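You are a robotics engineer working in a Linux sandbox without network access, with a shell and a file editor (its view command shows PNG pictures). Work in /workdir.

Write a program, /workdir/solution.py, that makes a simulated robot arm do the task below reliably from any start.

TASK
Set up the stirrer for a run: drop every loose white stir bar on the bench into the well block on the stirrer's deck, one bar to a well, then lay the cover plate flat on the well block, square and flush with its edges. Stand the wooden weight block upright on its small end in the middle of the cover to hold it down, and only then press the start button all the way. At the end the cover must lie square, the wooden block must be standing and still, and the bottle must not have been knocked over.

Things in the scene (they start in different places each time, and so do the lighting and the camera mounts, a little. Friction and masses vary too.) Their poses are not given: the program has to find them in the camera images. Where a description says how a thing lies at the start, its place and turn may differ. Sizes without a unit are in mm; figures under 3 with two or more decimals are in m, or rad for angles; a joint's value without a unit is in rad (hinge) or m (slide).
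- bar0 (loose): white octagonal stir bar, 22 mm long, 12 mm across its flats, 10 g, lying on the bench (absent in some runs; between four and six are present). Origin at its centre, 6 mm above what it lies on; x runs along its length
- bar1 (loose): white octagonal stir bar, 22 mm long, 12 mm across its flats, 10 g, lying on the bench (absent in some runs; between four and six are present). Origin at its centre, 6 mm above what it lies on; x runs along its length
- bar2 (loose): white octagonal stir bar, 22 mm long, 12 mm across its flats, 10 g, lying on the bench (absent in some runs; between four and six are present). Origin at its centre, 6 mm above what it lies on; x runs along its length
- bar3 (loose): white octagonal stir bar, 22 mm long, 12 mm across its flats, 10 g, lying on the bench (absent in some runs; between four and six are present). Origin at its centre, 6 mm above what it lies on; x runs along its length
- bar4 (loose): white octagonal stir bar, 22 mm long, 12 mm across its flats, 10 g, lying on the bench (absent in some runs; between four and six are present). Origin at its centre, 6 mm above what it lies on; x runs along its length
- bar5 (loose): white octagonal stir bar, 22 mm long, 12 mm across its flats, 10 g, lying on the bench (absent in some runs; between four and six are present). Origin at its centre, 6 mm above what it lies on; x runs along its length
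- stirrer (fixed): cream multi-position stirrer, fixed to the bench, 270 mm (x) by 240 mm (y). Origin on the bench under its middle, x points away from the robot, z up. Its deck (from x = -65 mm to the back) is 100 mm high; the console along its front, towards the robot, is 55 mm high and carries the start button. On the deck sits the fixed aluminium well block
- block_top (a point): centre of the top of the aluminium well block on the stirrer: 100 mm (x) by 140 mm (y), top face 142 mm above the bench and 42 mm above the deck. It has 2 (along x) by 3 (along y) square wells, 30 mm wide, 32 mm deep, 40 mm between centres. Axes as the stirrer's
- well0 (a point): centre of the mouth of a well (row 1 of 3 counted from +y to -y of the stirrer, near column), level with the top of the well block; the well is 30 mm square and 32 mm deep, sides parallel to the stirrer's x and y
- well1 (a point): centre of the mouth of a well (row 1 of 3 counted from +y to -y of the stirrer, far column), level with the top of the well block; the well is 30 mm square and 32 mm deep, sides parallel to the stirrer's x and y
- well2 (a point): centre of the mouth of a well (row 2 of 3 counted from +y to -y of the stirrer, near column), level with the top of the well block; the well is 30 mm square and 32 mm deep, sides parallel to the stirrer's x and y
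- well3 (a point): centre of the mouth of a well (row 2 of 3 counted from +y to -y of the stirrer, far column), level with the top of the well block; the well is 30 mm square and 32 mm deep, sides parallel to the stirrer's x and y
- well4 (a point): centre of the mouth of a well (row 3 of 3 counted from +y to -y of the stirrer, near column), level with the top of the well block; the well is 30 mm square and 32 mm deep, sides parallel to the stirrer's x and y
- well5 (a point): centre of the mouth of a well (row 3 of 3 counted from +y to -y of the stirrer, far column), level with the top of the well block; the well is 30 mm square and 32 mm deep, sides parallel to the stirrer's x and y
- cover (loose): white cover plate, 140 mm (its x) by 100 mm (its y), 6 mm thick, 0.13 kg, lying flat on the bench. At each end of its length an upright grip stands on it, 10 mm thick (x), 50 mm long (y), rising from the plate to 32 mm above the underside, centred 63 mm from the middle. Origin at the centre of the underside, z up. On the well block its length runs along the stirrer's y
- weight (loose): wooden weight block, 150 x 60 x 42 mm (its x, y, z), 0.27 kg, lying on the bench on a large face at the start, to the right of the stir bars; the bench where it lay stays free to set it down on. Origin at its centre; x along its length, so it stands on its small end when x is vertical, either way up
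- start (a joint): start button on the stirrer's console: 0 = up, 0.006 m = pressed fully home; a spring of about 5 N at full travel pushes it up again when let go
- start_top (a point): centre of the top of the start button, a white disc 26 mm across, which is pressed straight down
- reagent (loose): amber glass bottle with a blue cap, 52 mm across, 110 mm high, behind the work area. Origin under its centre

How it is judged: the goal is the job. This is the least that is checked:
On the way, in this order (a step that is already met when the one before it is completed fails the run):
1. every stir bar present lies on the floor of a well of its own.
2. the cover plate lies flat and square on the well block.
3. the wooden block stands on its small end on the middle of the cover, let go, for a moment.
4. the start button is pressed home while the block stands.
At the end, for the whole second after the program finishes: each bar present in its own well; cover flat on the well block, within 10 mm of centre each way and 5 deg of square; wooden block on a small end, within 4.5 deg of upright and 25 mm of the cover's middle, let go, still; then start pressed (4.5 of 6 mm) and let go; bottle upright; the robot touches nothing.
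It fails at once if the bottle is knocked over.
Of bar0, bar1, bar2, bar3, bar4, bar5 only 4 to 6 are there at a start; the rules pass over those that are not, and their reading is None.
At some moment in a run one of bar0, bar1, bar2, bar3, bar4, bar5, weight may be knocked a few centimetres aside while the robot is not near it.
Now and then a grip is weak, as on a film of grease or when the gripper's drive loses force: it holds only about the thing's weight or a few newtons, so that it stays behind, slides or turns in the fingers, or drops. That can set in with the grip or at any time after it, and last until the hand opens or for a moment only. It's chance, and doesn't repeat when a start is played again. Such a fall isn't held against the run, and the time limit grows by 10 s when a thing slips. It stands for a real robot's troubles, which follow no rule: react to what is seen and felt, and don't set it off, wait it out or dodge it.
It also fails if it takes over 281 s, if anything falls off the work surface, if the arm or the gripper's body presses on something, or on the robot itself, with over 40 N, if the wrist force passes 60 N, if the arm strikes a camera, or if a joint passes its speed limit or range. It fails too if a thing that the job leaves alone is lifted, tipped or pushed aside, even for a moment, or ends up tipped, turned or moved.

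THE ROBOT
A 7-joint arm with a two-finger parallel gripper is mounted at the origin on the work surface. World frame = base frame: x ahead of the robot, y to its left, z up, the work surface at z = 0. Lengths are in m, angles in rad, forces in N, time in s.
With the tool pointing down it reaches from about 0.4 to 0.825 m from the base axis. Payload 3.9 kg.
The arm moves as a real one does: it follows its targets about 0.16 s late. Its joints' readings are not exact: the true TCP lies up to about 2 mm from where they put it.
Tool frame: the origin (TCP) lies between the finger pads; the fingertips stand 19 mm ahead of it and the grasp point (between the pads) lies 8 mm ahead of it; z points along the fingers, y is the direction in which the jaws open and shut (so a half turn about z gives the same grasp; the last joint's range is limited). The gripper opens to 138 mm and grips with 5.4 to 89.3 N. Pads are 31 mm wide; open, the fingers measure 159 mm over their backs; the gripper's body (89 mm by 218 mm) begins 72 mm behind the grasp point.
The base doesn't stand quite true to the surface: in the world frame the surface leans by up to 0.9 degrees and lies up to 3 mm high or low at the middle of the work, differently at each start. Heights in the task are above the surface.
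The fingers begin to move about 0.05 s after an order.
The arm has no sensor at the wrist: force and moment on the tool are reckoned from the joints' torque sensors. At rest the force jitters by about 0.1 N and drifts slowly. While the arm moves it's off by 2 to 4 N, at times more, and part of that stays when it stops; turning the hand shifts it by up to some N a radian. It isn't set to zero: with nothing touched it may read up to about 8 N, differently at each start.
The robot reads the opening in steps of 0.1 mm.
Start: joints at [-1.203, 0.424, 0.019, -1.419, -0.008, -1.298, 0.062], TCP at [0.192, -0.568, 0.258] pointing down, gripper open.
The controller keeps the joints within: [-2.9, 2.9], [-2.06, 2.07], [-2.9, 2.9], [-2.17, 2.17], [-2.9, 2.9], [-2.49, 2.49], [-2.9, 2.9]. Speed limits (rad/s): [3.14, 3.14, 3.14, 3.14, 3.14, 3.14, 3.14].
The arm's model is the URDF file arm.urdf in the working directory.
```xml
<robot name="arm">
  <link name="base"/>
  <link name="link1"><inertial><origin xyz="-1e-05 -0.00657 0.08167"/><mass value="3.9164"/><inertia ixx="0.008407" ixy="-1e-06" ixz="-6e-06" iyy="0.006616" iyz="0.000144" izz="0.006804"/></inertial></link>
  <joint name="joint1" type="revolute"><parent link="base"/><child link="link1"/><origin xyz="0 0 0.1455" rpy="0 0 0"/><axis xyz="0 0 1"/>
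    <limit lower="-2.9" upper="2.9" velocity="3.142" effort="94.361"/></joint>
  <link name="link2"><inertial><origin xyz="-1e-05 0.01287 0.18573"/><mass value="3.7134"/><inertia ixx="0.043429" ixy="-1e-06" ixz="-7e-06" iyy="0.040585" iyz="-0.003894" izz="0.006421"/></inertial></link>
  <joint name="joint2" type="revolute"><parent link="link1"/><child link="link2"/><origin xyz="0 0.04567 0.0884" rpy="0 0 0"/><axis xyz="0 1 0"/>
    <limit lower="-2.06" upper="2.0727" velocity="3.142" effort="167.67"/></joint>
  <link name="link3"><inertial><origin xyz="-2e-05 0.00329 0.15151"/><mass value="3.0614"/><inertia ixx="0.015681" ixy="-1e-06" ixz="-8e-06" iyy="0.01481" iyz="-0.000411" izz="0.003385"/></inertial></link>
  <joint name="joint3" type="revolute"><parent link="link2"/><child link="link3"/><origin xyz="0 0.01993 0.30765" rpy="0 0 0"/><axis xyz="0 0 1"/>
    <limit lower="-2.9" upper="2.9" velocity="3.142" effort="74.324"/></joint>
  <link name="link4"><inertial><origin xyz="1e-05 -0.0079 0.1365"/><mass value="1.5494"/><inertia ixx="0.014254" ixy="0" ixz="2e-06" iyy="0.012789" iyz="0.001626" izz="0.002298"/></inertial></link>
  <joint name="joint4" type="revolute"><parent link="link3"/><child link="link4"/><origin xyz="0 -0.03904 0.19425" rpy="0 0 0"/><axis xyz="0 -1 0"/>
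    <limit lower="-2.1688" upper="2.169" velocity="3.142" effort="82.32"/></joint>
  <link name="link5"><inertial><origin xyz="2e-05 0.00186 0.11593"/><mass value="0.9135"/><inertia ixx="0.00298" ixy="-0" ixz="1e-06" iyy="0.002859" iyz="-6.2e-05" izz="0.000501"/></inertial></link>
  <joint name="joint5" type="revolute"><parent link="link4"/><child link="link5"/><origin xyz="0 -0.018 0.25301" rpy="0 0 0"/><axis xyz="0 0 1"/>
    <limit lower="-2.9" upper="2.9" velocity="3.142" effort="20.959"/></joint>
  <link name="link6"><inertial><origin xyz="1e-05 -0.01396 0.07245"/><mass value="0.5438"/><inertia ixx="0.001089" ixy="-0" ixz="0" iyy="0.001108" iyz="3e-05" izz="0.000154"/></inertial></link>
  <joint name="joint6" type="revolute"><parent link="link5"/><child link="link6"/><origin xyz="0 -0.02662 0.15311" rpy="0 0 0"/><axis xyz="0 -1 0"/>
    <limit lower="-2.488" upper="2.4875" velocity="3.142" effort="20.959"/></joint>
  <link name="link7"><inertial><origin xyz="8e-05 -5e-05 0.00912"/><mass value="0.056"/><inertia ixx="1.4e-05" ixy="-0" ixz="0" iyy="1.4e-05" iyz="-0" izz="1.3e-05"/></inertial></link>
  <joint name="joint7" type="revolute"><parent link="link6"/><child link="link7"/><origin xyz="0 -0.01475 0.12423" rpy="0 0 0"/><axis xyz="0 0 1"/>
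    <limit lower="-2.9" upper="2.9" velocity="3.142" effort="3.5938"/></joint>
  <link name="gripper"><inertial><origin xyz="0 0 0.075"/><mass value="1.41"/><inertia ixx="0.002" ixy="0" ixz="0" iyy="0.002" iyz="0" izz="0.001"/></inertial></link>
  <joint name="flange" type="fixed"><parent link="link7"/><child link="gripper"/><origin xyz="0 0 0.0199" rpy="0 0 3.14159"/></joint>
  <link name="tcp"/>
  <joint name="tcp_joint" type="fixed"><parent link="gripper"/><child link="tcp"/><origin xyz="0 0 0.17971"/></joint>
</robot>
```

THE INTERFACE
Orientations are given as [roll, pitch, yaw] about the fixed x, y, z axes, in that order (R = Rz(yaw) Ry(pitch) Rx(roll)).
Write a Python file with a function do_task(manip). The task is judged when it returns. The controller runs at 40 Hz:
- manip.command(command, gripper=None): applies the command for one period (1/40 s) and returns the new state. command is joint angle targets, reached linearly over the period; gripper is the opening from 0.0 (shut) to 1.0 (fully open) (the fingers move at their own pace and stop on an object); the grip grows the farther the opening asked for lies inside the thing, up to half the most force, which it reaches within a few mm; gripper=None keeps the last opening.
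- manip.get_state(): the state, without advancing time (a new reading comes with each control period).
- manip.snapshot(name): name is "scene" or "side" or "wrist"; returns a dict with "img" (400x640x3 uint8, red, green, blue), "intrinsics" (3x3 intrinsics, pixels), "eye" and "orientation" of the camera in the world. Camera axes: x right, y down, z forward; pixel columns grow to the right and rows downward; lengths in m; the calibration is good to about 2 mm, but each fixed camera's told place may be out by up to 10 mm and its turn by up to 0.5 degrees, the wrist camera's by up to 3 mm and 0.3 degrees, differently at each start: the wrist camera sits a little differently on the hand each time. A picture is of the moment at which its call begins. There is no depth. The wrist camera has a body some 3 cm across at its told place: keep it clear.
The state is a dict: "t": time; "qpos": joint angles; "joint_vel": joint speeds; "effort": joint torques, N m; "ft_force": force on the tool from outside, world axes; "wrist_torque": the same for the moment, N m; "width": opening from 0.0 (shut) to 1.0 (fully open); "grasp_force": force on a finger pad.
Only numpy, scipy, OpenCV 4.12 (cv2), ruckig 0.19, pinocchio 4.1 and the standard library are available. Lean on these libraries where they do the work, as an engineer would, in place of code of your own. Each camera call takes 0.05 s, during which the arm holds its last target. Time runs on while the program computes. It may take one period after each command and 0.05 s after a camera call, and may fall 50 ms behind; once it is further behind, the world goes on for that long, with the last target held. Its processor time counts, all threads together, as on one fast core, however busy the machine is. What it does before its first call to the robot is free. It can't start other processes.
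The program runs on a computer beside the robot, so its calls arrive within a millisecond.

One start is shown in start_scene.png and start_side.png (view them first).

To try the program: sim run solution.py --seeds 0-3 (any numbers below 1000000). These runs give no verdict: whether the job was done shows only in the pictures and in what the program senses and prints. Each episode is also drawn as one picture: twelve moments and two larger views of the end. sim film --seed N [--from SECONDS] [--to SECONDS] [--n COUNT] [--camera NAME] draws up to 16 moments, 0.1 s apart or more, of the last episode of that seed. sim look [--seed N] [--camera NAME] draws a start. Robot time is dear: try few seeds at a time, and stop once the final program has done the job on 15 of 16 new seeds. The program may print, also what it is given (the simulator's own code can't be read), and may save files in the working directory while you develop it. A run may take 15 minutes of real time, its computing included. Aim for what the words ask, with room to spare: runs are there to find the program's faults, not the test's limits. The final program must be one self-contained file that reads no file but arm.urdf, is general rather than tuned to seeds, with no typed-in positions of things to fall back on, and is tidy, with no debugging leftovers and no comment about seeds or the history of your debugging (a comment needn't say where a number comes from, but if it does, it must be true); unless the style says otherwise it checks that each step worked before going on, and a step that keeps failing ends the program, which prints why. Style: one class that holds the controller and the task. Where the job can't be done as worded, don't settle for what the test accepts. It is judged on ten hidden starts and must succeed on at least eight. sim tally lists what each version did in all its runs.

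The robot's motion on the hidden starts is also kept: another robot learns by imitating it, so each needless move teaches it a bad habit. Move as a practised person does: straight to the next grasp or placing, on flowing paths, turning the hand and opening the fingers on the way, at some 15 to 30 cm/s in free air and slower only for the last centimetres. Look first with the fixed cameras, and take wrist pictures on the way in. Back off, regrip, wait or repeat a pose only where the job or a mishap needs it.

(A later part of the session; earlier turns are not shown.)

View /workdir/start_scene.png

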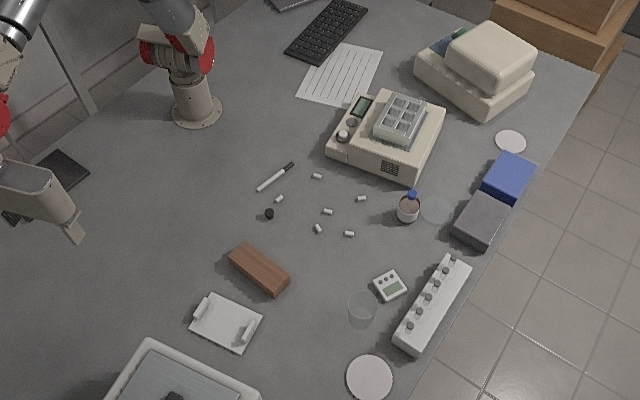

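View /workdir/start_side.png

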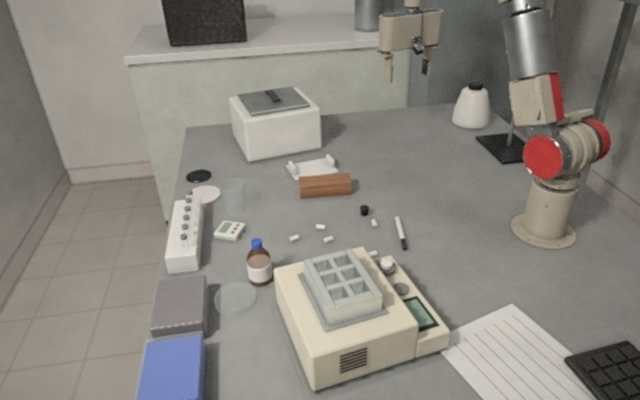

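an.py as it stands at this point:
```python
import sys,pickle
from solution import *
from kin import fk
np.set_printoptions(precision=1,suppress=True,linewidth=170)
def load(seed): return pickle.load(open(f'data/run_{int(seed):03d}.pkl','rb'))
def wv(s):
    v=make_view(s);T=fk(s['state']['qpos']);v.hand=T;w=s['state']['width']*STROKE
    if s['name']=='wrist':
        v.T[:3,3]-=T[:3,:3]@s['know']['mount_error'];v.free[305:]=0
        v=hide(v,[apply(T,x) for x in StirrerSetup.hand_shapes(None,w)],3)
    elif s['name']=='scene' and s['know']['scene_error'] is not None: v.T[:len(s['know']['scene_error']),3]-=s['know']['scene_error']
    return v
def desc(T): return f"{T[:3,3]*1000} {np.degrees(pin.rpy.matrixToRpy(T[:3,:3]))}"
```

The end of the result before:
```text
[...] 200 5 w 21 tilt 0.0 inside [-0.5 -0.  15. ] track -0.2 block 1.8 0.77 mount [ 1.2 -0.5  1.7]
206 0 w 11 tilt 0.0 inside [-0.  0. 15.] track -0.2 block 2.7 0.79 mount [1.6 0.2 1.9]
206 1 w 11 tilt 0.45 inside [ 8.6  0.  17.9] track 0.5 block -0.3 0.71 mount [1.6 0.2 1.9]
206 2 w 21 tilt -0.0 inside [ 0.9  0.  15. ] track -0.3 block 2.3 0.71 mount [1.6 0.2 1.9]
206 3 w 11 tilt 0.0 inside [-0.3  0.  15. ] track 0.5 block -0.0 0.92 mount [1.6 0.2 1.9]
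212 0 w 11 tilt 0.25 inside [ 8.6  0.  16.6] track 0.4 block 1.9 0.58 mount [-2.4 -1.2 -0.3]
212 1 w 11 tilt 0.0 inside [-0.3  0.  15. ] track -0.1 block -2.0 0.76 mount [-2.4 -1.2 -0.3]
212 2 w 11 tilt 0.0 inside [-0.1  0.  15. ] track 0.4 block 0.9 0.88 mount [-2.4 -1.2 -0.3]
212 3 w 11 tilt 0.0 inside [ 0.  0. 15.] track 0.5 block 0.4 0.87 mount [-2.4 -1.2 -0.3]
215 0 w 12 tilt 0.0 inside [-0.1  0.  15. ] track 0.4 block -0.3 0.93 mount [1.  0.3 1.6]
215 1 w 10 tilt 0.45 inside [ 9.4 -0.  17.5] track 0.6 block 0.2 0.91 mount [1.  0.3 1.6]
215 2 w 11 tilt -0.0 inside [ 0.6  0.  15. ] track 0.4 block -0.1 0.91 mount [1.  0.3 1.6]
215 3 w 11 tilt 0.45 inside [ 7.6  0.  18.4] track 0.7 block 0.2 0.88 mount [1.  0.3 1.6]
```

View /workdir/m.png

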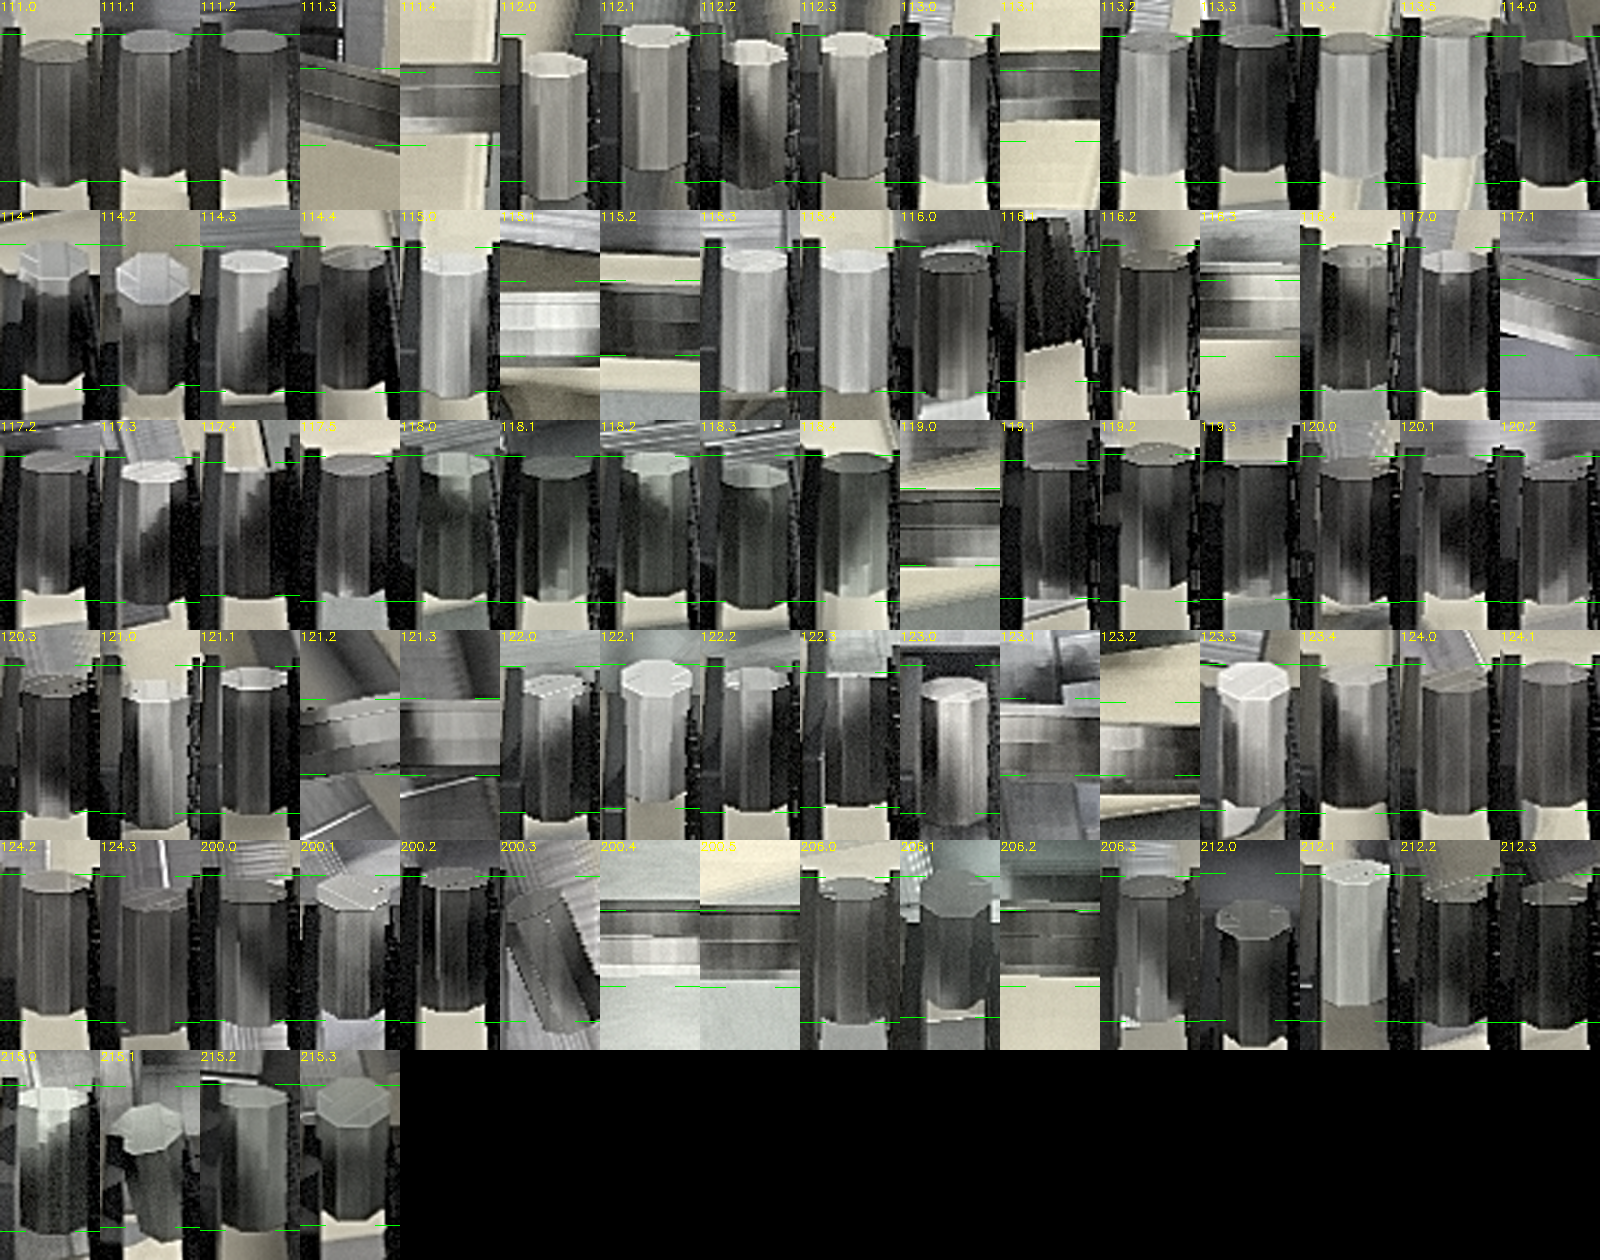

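```bash
cd /workdir && export OPENBLAS_NUM_THREADS=1; cat > b49.py <<'E'
from an import *
ims=[]
for seed in (116,122,200,206,212,215,118):
    r=load(seed);ref=r['shots'][-5]['know']['block'];print(seed)
    for s in r['shots']:
        if s['who'] not in('drop_bar','check_well'): continue
        v=wv(s);q=np.array(s['state']['qpos']);vel=(fk(q+np.array(s['state']['joint_vel'])*.01)[:3,3]-fk(q)[:3,3])*1e5
        B,sh=fit_resting(v,v.grey,MOUTHS,ref,(5,4,2,2),.005);L=np.linalg.inv(ref)@B
        print('  ',s['who'][:5],L[:3,3]*1000,round(np.degrees(yaw_of(L)),1),round(sh,2),'eye',apply(np.linalg.inv(ref),v.T[:3,3])*1000,'vel',vel.round())
        if seed in(122,200,206,212) and len([1 for a,b in ims if a==seed])<4 and s['state']['t']>10:
            im=rectify(v,s['img'][:,:,::-1].copy(),(B,(.11,.15)),0,.0004)[0].copy()
            for m,_ in MOUTHS:
                for c in m: cv2.circle(im,tuple(np.int32(c[:2]/.0004+(137,187))),2,(0,255,0),-1)
            ims.append((seed,im))
x=[b for a,b in ims]
cv2.imwrite('m.png',np.vstack([np.hstack(x[:4]+x[4:6]),np.hstack(x[8:10]+x[12:16])]))
E
python b49.py
```

View /workdir/m.png

```text
116
   drop_ [ 0.7  0.4 -0.8] -0.0 0.81 eye [ 50.9 -62.4 196.1] vel [ 42. 246.  -0.]
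   check [-1.2 -1.2 -0.1] -0.3 0.82 eye [ 82.9  40.2 192.1] vel [ 72. -20. 114.]
   drop_ [-2.  -1.7  2.8] 0.6 0.52 eye [-29.4 -93.3 210.7] vel [-39. 241.   9.]
   check [-1.7 -2.3 -2.1] -0.5 0.81 eye [-30.7   3.6 215.7] vel [ -18. -165.    4.]
   drop_ [ 0.6  0.3 -1.3] 0.0 0.81 eye [ 40.3 -98.5 199.9] vel [ 74. 239.   4.]
   check [-1.2 -1.1  0.3] -0.4 0.74 eye [ 84.2   1.3 182.5] vel [13.  2. 56.]
   drop_ [-1.1 -0.   3.9] -0.1 0.59 eye [ -3.   -3.3 200. ] vel [-81. 230.   0.]
   check [-1.  -2.1 -0.4] -0.5 0.86 eye [-22.3  27.4 198.4] vel [  -3. -227.   -1.]
   drop_ [-0.1  0.1  5.1] -0.0 0.76 eye [  5.1 -36.9 201.9] vel [ 22. 245.   0.]
   check [-0.7 -2.2 -0.5] -0.5 0.85 eye [ 16.4  -8.7 199.6] vel [ -54. -205.    5.]
122
   drop_ [0.9 0.5 1.8] 0.1 0.62 eye [-10.8  -1.  199.4] vel [106. 226.  -1.]
   check [-0.1 -2.3 -2.6] 0.0 0.7 eye [  1.2  74.8 201.6] vel [ -51. -212.    5.]
   drop_ [ 0.6 -0.3 -1.8] -0.7 0.8 eye [ 53.3  21.1 182.8] vel [ 23. 172.  -0.]
   check [-0.9 -1.7 -1.5] -0.0 0.8 eye [ 68.3  19.1 183.5] vel [ -96. -147.    6.]
   drop_ [0.9 0.6 1.4] 0.3 0.52 eye [  0.7   4.7 197.5] vel [136. 203.   0.]
   check [ 0.5 -2.  -1.5] -0.2 0.63 eye [ 26.5  26.5 202.3] vel [  -5. -222.   -0.]
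   drop_ [ 0.1 -0.1  0.4] 0.1 0.7 eye [ -2.4 -38.8 212.5] vel [-46. 237.  18.]
   check [ 0.5 -2.5  0.9] -0.2 0.66 eye [-17.   -5.  215.3] vel [ -18. -221.    4.]
200
   drop_ [ 1.  -1.1  0. ] -0.6 0.85 eye [ 80.4 -78.9 201.3] vel [ 51. 229.  -0.]
   check [ 0.9 -1.3  0.2] -0.8 0.89 eye [ 88.6  38.2 187.8] vel [ 8.  3. 63.]
   drop_ [-0.4  0.5 -2. ] 0.1 0.62 eye [ 95.  -72.5 184.3] vel [-41. 196.  -1.]
   check [ 0.3 -2.2  0.5] -0.4 0.7 eye [ 59.   24.1 183.4] vel [-116. -169.    7.]
   drop_ [2.2 0.5 2.5] -0.4 0.75 eye [-16.5   9.8 196.2] vel [175. 172.  -2.]
   check [ 2.  -2.8 -0. ] -0.9 0.71 eye [ 57.8  21.2 199. ] vel [  10. -150.    1.]
   drop_ [-0.2 -0.1 -0.4] -0.2 0.79 eye [ 65.8 -89.4 199.7] vel [-36. 245.  31.]
   check [ 0.9 -1.4  0.9] -0.5 0.89 eye [ 46.    0.9 189.4] vel [10. -9. 61.]
   drop_ [ 0.8  0.6 -0.4] -0.5 0.85 eye [  77.  -135.1  184.9] vel [ 43. 241. 134.]
   check [ 1.2 -1.8  1.4] -0.4 0.84 eye [ 86.  -38.8 188.9] vel [14. -8. 61.]
   drop_ [ 0.  -0.   0.7] -0.0 0.81 eye [ 12.  -41.7 200.3] vel [-33. 242.  27.]
   check [ 2.  -2.1  1.2] -0.7 0.79 eye [ -3.3  -6.7 200.3] vel [   9. -210.    1.]
206
   drop_ [ 0.6  0.  -0.2] 0.1 0.72 eye [ 29.7 -14.8 205.7] vel [ 23. 246.   0.]
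   check [ 0.4 -2.4  0.8] -0.6 0.73 eye [ 34.2  81.6 195. ] vel [ -30. -178.    2.]
   drop_ [-0.5 -0.2 -0.2] 0.2 0.71 eye [106.2 -48.8 164.1] vel [ 23. 244.   1.]
   check [ 0.3 -2.1  1.7] 0.6 0.71 eye [ 84.9  29.8 165.5] vel [ -73. -174.    7.]
   drop_ [1.7 0.4 1.4] -0.2 0.79 eye [-20.9   3.4 197.4] vel [136. 207.  -0.]
   check [ 0.6 -1.9  0.2] -0.3 0.7 eye [ 28.4  30.9 199.9] vel [ -46. -186.    3.]
   drop_ [-0.1  0.2 -0.6] -0.0 0.79 eye [ 43.4 -75.  200.1] vel [ 31. 241.   2.]
   check [ 0.1 -0.9  1.5] 0.0 0.91 eye [ 45.7   0.8 189.5] vel [-1. -7. 60.]
212
   drop_ [ 1.   0.2 -0.5] -0.8 0.91 eye [ 76.9 -37.8 180.2] vel [116. 219.   0.]
   check [-1.6 -1.5  0.2] -0.8 0.62 eye [ 95.3  30.9 180.1] vel [-111. -167.    8.]
   drop_ [ 0.7 -0.6  1.1] -0.5 0.79 eye [-46.9  50.9 195. ] vel [106. 221.  -1.]
   check [-0.1 -1.2  0.8] -0.9 0.84 eye [ -5.6  76.  198. ] vel [  -9. -178.    2.]
   drop_ [ 0.6 -0.  -0.2] -0.5 0.77 eye [  56.2 -103.8  196.9] vel [ 59. 240.   7.]
   check [ 0.  -0.7  0.6] -0.9 0.9 eye [ 90.1   0.  181.7] vel [11.  2. 52.]
   drop_ [ 0.4 -0.  -0. ] -0.1 0.69 eye [ 16.9 -90.7 195.5] vel [ 74. 234.  -0.]
   check [-0.3 -0.9  0.8] -0.8 0.88 eye [ 49.3   0.  187.6] vel [  3. -11.  60.]
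215
   drop_ [ 0.1 -0.  -0.9] 0.3 0.93 eye [-21.4  28.5 200.3] vel [115. 219.  -1.]
   check [0.3 0.4 0.6] 0.2 0.9 eye [ 36.3  75.6 192.1] vel [   4. -205.   17.]
   drop_ [-0.1  0.4 -0.3] -0.0 0.86 eye [118.4 -31.1 160.3] vel [-77. 232.   1.]
   check [-0.3  0.5  0. ] 0.1 0.91 eye [ 82.8  16.8 162.9] vel [ -83. -189.    8.]
   drop_ [-0.5  0.4 -0.8] 0.1 0.87 eye [ 25. -58. 196.] vel [138. 206.   0.]
   check [-0.2  0.8 -0.1] 0.2 0.91 eye [ 85.8   0.9 187. ] vel [ 29. -32.  69.]
   drop_ [ 0.2 -0.2  0.4] -0.0 0.86 eye [105.2 -93.2 164.3] vel [-22. 249.  -0.]
   check [-0.2  0.3 -0.4] -0.1 0.86 eye [ 95.8 -47.2 161.2] vel [ -40. -212.    7.]
118
   drop_ [-0.   0.  -0.2] 0.0 0.87 eye [ 13.9  -4.6 198.2] vel [ 60. 242.  -1.]
   check [-0.5  0.4 -0.1] -0.0 0.97 eye [ 23.4  69.4 198.2] vel [ -80. -170.    5.]
   drop_ [-1.3  0.4  0.6] -0.0 0.86 eye [ 28.  -42.1 197.5] vel [ 85. 230.  -1.]
   check [-1.5  0.6 -0.4] -0.3 0.85 eye [ 37.6  11.1 199.8] vel [ -64. -200.    6.]
   drop_ [ 0.  -0.  -0.1] -0.0 0.9 eye [ -0.3   0.1 197.1] vel [107. 221.  -1.]
   check [ 0.   0.5 -0.3] -0.0 0.83 eye [ 33.4  28.4 199.6] vel [   9. -225.   -6.]
   drop_ [0. 0. 0.] -0.0 0.89 eye [  3.3   4.4 203.9] vel [-41. 242.   9.]
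   check [-0.3  0.  -0.2] 0.0 0.9 eye [  5.2  27.4 199.3] vel [   8. -184.    3.]
   drop_ [ 0.3 -0.   0.7] 0.0 0.44 eye [  87.2 -126.7  201.9] vel [ 12. 246.   1.]
   check [-0.6  0.9  0.2] 0.0 0.9 eye [ 86.9 -41.3 188.6] vel [ 10. -32.  61.]
```

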